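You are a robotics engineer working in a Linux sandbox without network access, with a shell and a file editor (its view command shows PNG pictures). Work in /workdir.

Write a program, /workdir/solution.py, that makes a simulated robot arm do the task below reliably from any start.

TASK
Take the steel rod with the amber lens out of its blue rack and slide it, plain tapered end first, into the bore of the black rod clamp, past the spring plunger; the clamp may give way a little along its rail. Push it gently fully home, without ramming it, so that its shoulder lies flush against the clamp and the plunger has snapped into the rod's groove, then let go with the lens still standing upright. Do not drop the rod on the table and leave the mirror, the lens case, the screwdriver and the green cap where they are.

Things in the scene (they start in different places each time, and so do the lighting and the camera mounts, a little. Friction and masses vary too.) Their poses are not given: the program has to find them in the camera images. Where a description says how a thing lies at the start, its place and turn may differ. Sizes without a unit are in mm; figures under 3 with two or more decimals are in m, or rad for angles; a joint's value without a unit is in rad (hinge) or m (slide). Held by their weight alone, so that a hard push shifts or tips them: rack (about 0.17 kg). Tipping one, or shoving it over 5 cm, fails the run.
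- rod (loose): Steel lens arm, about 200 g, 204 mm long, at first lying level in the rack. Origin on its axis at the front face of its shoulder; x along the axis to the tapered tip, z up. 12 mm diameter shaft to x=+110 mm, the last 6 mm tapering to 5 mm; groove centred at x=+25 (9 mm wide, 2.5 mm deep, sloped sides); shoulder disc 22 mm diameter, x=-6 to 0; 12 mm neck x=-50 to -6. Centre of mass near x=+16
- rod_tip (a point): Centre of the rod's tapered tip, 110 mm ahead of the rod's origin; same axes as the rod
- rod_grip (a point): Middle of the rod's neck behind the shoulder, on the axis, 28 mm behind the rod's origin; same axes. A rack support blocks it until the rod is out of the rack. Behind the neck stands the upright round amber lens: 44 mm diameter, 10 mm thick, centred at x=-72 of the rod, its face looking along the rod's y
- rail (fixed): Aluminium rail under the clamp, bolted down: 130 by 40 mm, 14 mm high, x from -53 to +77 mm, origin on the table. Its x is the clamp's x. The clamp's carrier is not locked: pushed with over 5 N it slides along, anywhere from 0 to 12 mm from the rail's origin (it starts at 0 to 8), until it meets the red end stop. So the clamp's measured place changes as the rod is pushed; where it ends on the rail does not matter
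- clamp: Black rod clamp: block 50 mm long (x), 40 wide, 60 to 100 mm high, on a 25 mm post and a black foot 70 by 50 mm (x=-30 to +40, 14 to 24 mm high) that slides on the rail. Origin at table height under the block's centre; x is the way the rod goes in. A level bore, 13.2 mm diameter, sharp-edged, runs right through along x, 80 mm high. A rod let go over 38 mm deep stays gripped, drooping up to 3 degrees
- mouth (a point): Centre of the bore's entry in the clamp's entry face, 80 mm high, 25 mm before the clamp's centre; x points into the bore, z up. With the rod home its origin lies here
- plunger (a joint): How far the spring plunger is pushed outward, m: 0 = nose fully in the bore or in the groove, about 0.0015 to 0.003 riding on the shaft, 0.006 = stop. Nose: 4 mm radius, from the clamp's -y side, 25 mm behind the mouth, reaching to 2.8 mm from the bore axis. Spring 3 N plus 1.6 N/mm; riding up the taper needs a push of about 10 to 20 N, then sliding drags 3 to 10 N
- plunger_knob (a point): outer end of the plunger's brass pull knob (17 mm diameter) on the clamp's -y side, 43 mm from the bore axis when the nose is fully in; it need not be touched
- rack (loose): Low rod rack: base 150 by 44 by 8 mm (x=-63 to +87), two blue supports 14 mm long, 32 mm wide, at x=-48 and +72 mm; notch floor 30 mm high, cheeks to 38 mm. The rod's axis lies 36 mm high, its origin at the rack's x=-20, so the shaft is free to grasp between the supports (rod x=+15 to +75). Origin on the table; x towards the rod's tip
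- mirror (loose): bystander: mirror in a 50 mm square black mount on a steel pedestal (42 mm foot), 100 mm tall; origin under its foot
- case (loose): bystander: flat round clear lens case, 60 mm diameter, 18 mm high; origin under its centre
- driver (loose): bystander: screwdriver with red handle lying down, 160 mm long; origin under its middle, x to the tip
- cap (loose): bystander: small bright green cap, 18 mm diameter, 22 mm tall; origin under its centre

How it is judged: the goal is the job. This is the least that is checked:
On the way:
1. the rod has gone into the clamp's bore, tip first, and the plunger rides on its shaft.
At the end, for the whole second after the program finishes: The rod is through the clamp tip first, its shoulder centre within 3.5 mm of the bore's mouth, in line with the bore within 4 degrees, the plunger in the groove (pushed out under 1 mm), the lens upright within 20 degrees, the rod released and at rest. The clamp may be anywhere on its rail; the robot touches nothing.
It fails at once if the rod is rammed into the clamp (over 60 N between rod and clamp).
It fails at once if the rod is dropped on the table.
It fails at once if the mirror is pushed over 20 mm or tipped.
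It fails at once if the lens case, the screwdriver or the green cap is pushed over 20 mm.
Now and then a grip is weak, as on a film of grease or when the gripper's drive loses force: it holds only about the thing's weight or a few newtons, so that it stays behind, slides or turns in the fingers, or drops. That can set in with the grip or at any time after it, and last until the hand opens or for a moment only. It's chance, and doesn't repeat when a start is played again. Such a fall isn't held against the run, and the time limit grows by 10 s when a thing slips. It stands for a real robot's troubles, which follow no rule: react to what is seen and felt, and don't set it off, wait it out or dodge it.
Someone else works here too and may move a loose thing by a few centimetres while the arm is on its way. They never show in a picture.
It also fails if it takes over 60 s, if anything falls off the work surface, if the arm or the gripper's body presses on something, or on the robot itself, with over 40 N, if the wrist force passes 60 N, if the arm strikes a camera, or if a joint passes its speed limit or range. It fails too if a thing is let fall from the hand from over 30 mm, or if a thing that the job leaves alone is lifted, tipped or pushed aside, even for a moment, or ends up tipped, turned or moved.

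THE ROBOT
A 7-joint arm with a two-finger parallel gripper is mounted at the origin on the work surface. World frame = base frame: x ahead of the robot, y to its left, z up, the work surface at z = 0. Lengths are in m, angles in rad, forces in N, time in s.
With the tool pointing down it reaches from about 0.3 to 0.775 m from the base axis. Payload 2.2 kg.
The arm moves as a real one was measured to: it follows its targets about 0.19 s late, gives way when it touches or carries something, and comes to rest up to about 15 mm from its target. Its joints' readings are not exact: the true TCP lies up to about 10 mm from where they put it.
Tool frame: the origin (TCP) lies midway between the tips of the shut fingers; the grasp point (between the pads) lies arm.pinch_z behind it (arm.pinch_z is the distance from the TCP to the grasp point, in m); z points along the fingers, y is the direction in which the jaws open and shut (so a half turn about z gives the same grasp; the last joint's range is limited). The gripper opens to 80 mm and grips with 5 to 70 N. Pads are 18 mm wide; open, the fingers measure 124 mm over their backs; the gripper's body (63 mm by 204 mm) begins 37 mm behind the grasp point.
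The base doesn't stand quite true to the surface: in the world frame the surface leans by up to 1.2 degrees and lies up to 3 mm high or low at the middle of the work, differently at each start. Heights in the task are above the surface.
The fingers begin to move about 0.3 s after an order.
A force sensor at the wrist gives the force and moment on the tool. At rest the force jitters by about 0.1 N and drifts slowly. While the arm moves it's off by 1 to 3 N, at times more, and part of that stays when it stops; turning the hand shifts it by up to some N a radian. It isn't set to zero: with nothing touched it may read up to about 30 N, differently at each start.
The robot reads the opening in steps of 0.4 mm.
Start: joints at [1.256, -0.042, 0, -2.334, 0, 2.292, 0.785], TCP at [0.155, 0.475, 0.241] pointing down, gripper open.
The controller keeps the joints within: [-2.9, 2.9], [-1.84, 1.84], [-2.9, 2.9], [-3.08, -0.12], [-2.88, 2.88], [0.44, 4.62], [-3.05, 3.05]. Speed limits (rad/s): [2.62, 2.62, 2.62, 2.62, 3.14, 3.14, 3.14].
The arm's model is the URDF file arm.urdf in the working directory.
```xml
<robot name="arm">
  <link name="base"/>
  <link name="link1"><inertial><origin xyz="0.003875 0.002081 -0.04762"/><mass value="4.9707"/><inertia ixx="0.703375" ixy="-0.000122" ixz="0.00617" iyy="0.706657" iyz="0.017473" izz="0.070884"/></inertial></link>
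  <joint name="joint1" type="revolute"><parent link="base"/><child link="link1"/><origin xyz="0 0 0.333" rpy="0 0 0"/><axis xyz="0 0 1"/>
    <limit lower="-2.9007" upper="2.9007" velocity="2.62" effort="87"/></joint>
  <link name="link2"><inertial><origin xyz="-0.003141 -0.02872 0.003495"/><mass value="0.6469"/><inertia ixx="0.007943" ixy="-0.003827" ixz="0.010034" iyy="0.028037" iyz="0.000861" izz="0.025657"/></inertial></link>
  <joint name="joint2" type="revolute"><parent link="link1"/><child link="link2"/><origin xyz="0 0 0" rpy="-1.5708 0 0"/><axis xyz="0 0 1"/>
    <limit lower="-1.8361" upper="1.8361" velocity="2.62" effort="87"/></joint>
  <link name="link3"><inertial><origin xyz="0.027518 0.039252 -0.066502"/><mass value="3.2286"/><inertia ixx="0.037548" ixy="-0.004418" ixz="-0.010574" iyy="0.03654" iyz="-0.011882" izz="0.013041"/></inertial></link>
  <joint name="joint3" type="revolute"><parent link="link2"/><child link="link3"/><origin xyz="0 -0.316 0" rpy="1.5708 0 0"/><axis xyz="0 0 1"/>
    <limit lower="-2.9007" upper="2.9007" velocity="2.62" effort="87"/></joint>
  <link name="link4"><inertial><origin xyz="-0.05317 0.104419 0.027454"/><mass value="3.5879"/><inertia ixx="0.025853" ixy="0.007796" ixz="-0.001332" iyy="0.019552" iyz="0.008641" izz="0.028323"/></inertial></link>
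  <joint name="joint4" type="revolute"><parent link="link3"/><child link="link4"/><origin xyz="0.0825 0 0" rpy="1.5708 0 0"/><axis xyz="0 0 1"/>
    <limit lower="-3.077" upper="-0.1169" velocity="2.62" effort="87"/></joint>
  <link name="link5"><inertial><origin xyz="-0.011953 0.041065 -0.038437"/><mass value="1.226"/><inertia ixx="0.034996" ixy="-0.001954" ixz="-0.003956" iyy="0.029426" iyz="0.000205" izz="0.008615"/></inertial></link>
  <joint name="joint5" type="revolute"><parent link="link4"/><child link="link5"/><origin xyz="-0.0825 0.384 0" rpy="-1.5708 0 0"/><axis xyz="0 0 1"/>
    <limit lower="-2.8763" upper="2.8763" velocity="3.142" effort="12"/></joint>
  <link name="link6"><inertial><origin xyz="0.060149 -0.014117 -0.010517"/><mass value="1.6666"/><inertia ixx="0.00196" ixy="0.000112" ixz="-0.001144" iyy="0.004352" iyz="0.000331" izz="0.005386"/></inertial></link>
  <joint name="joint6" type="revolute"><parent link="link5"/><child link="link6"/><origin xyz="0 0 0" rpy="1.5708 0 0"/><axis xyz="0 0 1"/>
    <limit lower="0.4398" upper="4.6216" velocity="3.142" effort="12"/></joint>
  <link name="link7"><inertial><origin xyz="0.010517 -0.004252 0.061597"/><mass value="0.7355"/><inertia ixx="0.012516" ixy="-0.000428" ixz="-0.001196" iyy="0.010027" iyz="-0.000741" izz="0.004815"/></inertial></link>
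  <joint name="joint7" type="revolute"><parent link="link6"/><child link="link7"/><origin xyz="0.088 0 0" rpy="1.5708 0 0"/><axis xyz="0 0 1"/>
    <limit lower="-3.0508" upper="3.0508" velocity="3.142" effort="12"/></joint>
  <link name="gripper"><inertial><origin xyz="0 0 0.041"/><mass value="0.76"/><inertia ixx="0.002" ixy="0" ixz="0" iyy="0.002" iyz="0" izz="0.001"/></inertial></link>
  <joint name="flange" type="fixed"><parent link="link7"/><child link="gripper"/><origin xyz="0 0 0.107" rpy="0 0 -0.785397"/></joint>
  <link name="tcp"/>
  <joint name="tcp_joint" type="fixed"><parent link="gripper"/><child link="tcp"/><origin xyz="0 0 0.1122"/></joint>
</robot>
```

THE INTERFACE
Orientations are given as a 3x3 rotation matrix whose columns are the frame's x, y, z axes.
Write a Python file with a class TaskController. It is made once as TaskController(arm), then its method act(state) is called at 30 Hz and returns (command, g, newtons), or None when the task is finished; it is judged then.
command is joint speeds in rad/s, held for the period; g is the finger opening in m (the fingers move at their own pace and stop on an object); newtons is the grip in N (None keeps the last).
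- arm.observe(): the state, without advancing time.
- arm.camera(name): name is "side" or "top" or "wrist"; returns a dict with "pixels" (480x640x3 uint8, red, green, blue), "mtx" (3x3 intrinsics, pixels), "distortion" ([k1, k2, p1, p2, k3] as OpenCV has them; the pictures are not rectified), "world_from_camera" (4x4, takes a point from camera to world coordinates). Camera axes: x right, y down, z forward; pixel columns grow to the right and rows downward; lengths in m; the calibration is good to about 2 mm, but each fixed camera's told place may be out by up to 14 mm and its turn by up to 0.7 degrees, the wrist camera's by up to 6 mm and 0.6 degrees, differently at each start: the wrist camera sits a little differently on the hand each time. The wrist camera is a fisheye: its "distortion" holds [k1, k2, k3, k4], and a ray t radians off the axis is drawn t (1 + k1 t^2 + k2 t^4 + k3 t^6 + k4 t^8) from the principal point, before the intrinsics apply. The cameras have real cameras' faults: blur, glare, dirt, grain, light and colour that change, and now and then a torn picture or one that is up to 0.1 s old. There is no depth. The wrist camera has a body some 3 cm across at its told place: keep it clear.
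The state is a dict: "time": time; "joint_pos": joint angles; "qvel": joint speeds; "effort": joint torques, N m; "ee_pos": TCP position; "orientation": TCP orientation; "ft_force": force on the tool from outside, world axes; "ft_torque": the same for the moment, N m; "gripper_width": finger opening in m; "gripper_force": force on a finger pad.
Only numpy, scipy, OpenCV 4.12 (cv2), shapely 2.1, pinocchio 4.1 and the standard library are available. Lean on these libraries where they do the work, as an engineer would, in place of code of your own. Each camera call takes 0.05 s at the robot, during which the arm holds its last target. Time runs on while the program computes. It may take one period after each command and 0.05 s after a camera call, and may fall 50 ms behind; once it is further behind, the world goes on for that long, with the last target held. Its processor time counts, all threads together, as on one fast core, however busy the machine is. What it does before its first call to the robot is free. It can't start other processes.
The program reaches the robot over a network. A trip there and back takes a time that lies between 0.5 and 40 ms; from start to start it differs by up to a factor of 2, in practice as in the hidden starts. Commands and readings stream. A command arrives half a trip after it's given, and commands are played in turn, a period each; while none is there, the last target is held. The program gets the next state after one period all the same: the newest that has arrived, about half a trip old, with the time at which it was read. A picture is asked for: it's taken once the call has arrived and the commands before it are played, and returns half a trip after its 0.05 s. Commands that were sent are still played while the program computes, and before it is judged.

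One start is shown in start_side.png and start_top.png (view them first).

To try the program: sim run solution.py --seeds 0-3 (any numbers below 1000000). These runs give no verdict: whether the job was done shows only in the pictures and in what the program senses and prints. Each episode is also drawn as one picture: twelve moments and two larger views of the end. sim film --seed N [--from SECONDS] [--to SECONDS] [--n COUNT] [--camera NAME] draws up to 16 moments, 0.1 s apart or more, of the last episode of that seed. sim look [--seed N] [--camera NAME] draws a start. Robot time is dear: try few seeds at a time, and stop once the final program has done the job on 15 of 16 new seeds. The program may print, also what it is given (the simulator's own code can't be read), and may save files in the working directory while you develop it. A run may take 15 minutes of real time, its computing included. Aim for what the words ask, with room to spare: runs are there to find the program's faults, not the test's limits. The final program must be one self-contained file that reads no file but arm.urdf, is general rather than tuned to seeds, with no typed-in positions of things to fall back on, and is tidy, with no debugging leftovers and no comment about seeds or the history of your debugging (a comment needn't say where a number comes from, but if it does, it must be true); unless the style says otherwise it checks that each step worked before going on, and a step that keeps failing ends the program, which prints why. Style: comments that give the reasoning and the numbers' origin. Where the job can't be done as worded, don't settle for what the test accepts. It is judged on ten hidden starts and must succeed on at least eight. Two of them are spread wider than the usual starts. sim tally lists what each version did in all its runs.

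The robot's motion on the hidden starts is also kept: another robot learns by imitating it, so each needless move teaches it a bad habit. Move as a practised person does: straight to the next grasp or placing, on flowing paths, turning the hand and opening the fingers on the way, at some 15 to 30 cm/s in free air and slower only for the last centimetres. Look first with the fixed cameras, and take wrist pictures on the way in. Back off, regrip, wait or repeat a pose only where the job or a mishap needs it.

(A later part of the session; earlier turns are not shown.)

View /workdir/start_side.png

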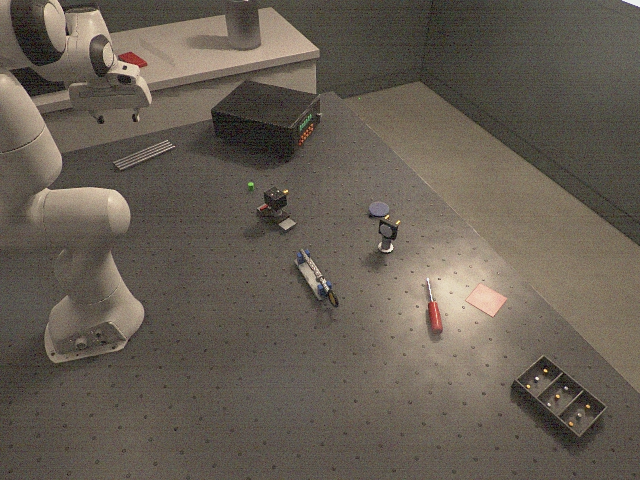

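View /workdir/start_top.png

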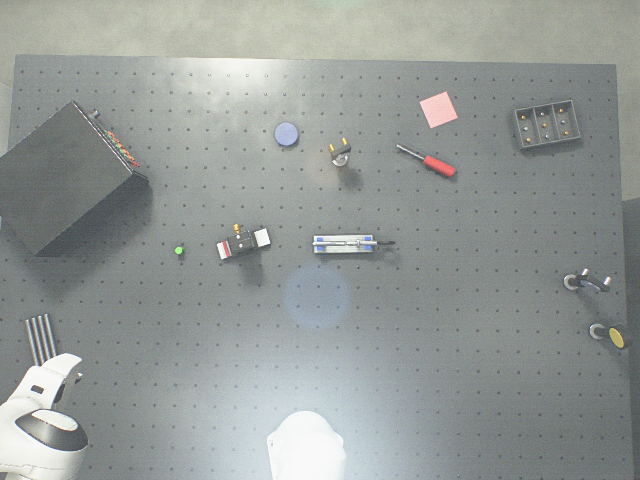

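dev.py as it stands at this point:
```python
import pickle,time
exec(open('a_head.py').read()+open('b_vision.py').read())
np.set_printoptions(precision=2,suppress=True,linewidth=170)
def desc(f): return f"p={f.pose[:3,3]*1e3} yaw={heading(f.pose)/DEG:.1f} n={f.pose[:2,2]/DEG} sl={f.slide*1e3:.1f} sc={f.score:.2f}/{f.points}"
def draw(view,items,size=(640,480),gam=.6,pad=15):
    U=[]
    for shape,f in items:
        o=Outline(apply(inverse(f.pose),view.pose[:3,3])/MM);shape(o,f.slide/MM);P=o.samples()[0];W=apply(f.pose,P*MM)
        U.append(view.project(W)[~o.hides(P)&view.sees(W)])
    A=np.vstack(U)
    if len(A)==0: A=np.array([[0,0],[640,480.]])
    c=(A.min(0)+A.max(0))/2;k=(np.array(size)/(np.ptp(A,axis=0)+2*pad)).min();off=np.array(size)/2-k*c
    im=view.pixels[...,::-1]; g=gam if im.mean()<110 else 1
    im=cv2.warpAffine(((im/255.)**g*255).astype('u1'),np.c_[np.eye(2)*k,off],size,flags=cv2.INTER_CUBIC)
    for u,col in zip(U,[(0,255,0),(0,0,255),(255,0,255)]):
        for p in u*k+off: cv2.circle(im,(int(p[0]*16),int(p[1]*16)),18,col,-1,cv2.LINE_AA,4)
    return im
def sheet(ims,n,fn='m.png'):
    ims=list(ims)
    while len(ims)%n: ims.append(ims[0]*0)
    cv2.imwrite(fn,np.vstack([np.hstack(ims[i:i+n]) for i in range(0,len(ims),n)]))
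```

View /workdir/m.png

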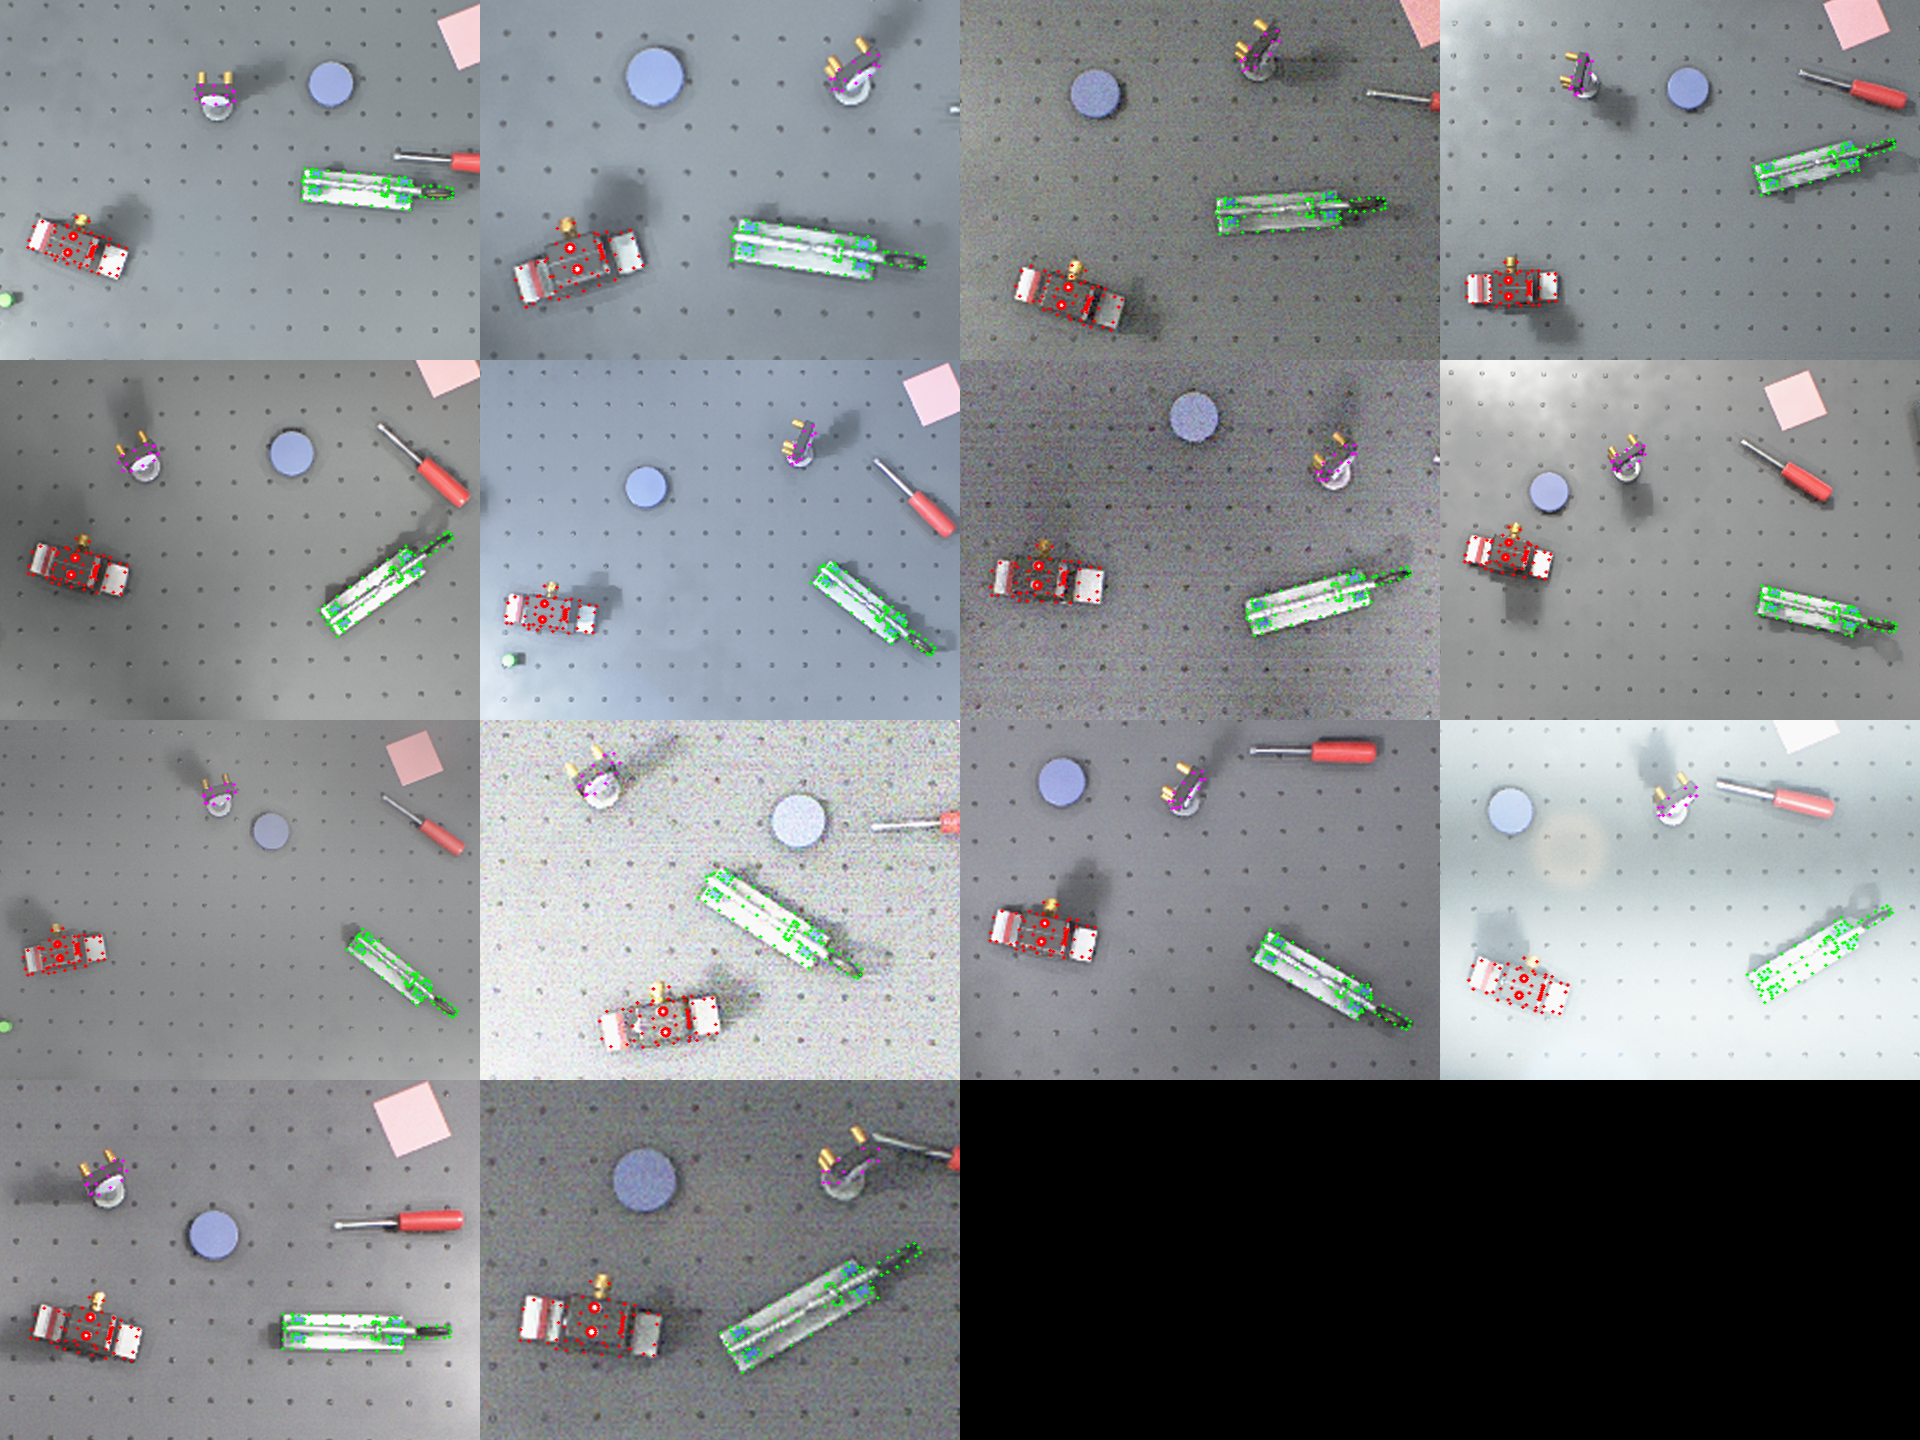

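```bash
cd /workdir; cat > t2.py <<'E'
from dev import *
l,p=pickle.load(open('d/p1.pkl','rb'));d=pickle.load(open('d/start1.pkl','rb'))
v=View(d['top'],d['top']['world_from_camera']);R,C,M=[finish(find_spots(v,m)) for m in (RACK_SPOTS,CLAMP_SPOTS,MIRROR_SPOTS)]
o=[];off=np.array([1.44,3.34,.12])*MM;hold=None
for i,s in enumerate(p[:11]):
    st=s['st'];T=frame(st['ee_pos'],st['orientation']);W=s['world_from_camera'].copy();W[:3,3]+=T[:3,:3]@off
    v=View(s,W,(T,1,None));f=finish(fit_edges(v,finger_shape,Fix(T,st['gripper_width']),(3,3,3,0,0,0,0)));print(i,'    fingers',-(inverse(T)@f.pose)[:3,3]*1e3,round(f.score,2))
    v=View(s,W,(T,st['gripper_width'],hold))
    if i<=5:
        t=time.process_time();c=finish(find_spots(v,RACK_SPOTS,R.pose,.06,20*DEG));t1=time.process_time();R=finish(fit_edges(v,rack_shape,c,(3,3,4,.7,.7,1.5,1),(50,0,0)));print(' rack',desc(c),'\n     ',desc(R),t1-t,time.process_time()-t1)
        if i in(1,2,4):o.append(draw(v,[(rack_shape,R)],(640,600)))
        if i==5: hold=inverse(T)@R.pose
    if i in(0,7,8,9,10):
        c=finish(find_spots(v,CLAMP_SPOTS,C.pose,.04,12*DEG));c.slide=-.004
        C=finish(fit_edges(v,clamp_shape,c if i==0 else C,(3,3,4,.7,.7,2,3),(10,0,0)));print(' clamp',desc(c),'\n      ',desc(C))
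        if i!=10:o.append(draw(v,[(clamp_shape,C)],(640,600)))
    if i>=5:
        v=View(s,W,(T,st['gripper_width'],None));f=finish(fit_edges(v,rod_shape,Fix(T@hold),(2,1,1,0,2,.7,0),(17,0,0)));print(' rod tip',apply(inverse(T)@f.pose,.11*X)*1e3,apply(hold,.11*X)*1e3,(inverse(T)@f.pose)[:3,0]/DEG,f.score)
        if i in(6,9):o.append(draw(v,[(rod_shape,f)],(640,600)))
sheet(o,3)
E
python t2.py
```

View /workdir/m.png

```text
0     fingers [ 0.38 -0.05 -0.31] 0.63
 rack p=[545.45 -98.12  36.  ] yaw=84.1 n=[0. 0.] sl=0.0 sc=0.68/0 
      p=[546.15 -95.33  35.21] yaw=83.0 n=[-0.02  0.31] sl=-0.6 sc=0.59/130 0.02647664900000013 0.01695707000000013
 clamp p=[531.63 152.32  80.  ] yaw=105.8 n=[0. 0.] sl=-4.0 sc=0.75/0 
       p=[534.48 148.51  83.89] yaw=108.6 n=[-0.01  0.16] sl=-2.8 sc=0.58/252
1     fingers [ 0.37 -0.05 -0.25] 0.64
 rack p=[545.99 -97.02  35.21] yaw=83.2 n=[-0.02  0.31] sl=0.0 sc=0.91/0 
      p=[544.08 -92.4   33.17] yaw=83.0 n=[-0.03  0.4 ] sl=-0.1 sc=0.52/216 0.022303186999999447 0.017593901000000578
2     fingers [ 0.36 -0.08 -0.22] 0.62
 rack p=[545.58 -97.7   33.17] yaw=83.1 n=[-0.03  0.4 ] sl=0.0 sc=0.72/0 
      p=[543.98 -91.47  40.19] yaw=83.2 n=[-0.15  1.2 ] sl=-0.7 sc=0.54/233 0.021411886999999297 0.01813267300000021
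3     fingers [ 0.34 -0.09 -0.21] 0.57
 rack p=[540.24 -86.56  40.19] yaw=79.2 n=[-0.06  1.21] sl=0.0 sc=0.54/0 
      p=[543.84 -90.72  42.25] yaw=83.1 n=[-0.33  1.98] sl=0.6 sc=0.55/166 0.023749369999999992 0.01938807400000009
4     fingers [ 0.22 -0.11  0.03] 0.56
 rack p=[540.   -84.33  42.25] yaw=78.6 n=[-0.17  2.  ] sl=0.0 sc=0.50/0 
      p=[543.87 -90.66  43.44] yaw=83.2 n=[-0.82  2.57] sl=0.5 sc=0.62/160 0.021939820000000054 0.016261962999999824
5     fingers [-1.84 -0.24  2.68] 0.54
 rack p=[530.23 -86.66  43.44] yaw=83.4 n=[-0.83  2.57] sl=0.0 sc=0.44/0 
      p=[527.84 -88.68  43.53] yaw=84.4 n=[-0.31  2.44] sl=0.3 sc=0.55/132 0.020595114999999886 0.015392046000000548
 rod tip [72.16 -1.62 -4.42] [73.19 -1.99 -9.82] [57.04 -0.71  5.37] 0.4456180082828862
6     fingers [-1.89 -0.17  2.76] 0.57
 rod tip [72.38 -2.07 -3.23] [73.19 -1.99 -9.82] [56.97 -1.11  5.97] 0.5895387003470792
7     fingers [-2.   -0.17  2.76] 0.61
 clamp p=[537.43 147.68  83.89] yaw=115.5 n=[-0.03  0.16] sl=-4.0 sc=0.60/0 
       p=[534.86 147.83  85.44] yaw=108.6 n=[ 0.21 -0.18] sl=-2.3 sc=0.62/219
 rod tip [71.87 -2.02 -7.76] [73.19 -1.99 -9.82] [57.18 -1.35  3.4 ] 0.6320058017873299
8     fingers [-1.86 -0.19  2.65] 0.59
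 clamp p=[533.14 154.2   85.44] yaw=96.5 n=[ 0.16 -0.22] sl=-4.0 sc=0.46/0 
       p=[534.69 147.93  86.2 ] yaw=107.9 n=[ 0.1  -0.34] sl=-2.2 sc=0.56/168
 rod tip [71.83 -2.02 -7.39] [73.19 -1.99 -9.82] [57.16 -1.32  3.64] 0.6629151173456723
9     fingers [-1.93 -0.14  2.74] 0.62
 clamp p=[534.13 154.62  86.2 ] yaw=98.3 n=[ 0.04 -0.36] sl=-4.0 sc=0.55/0 
       p=[534.94 148.21  85.65] yaw=108.4 n=[ 0.29 -0.78] sl=-2.9 sc=0.56/186
 rod tip [71.7 -1.9 -7.4] [73.19 -1.99 -9.82] [57.17 -1.16  3.62] 0.6493759511507294
10     fingers [-1.93 -0.15  2.74] 0.62
 clamp p=[531.28 157.36  85.65] yaw=97.5 n=[ 0.14 -0.82] sl=-4.0 sc=0.55/0 
       p=[534.94 148.21  85.62] yaw=108.4 n=[ 0.38 -1.  ] sl=-3.2 sc=0.56/186
 rod tip [71.7  -1.9  -7.46] [73.19 -1.99 -9.82] [57.17 -1.17  3.59] 0.6612651225436275
```

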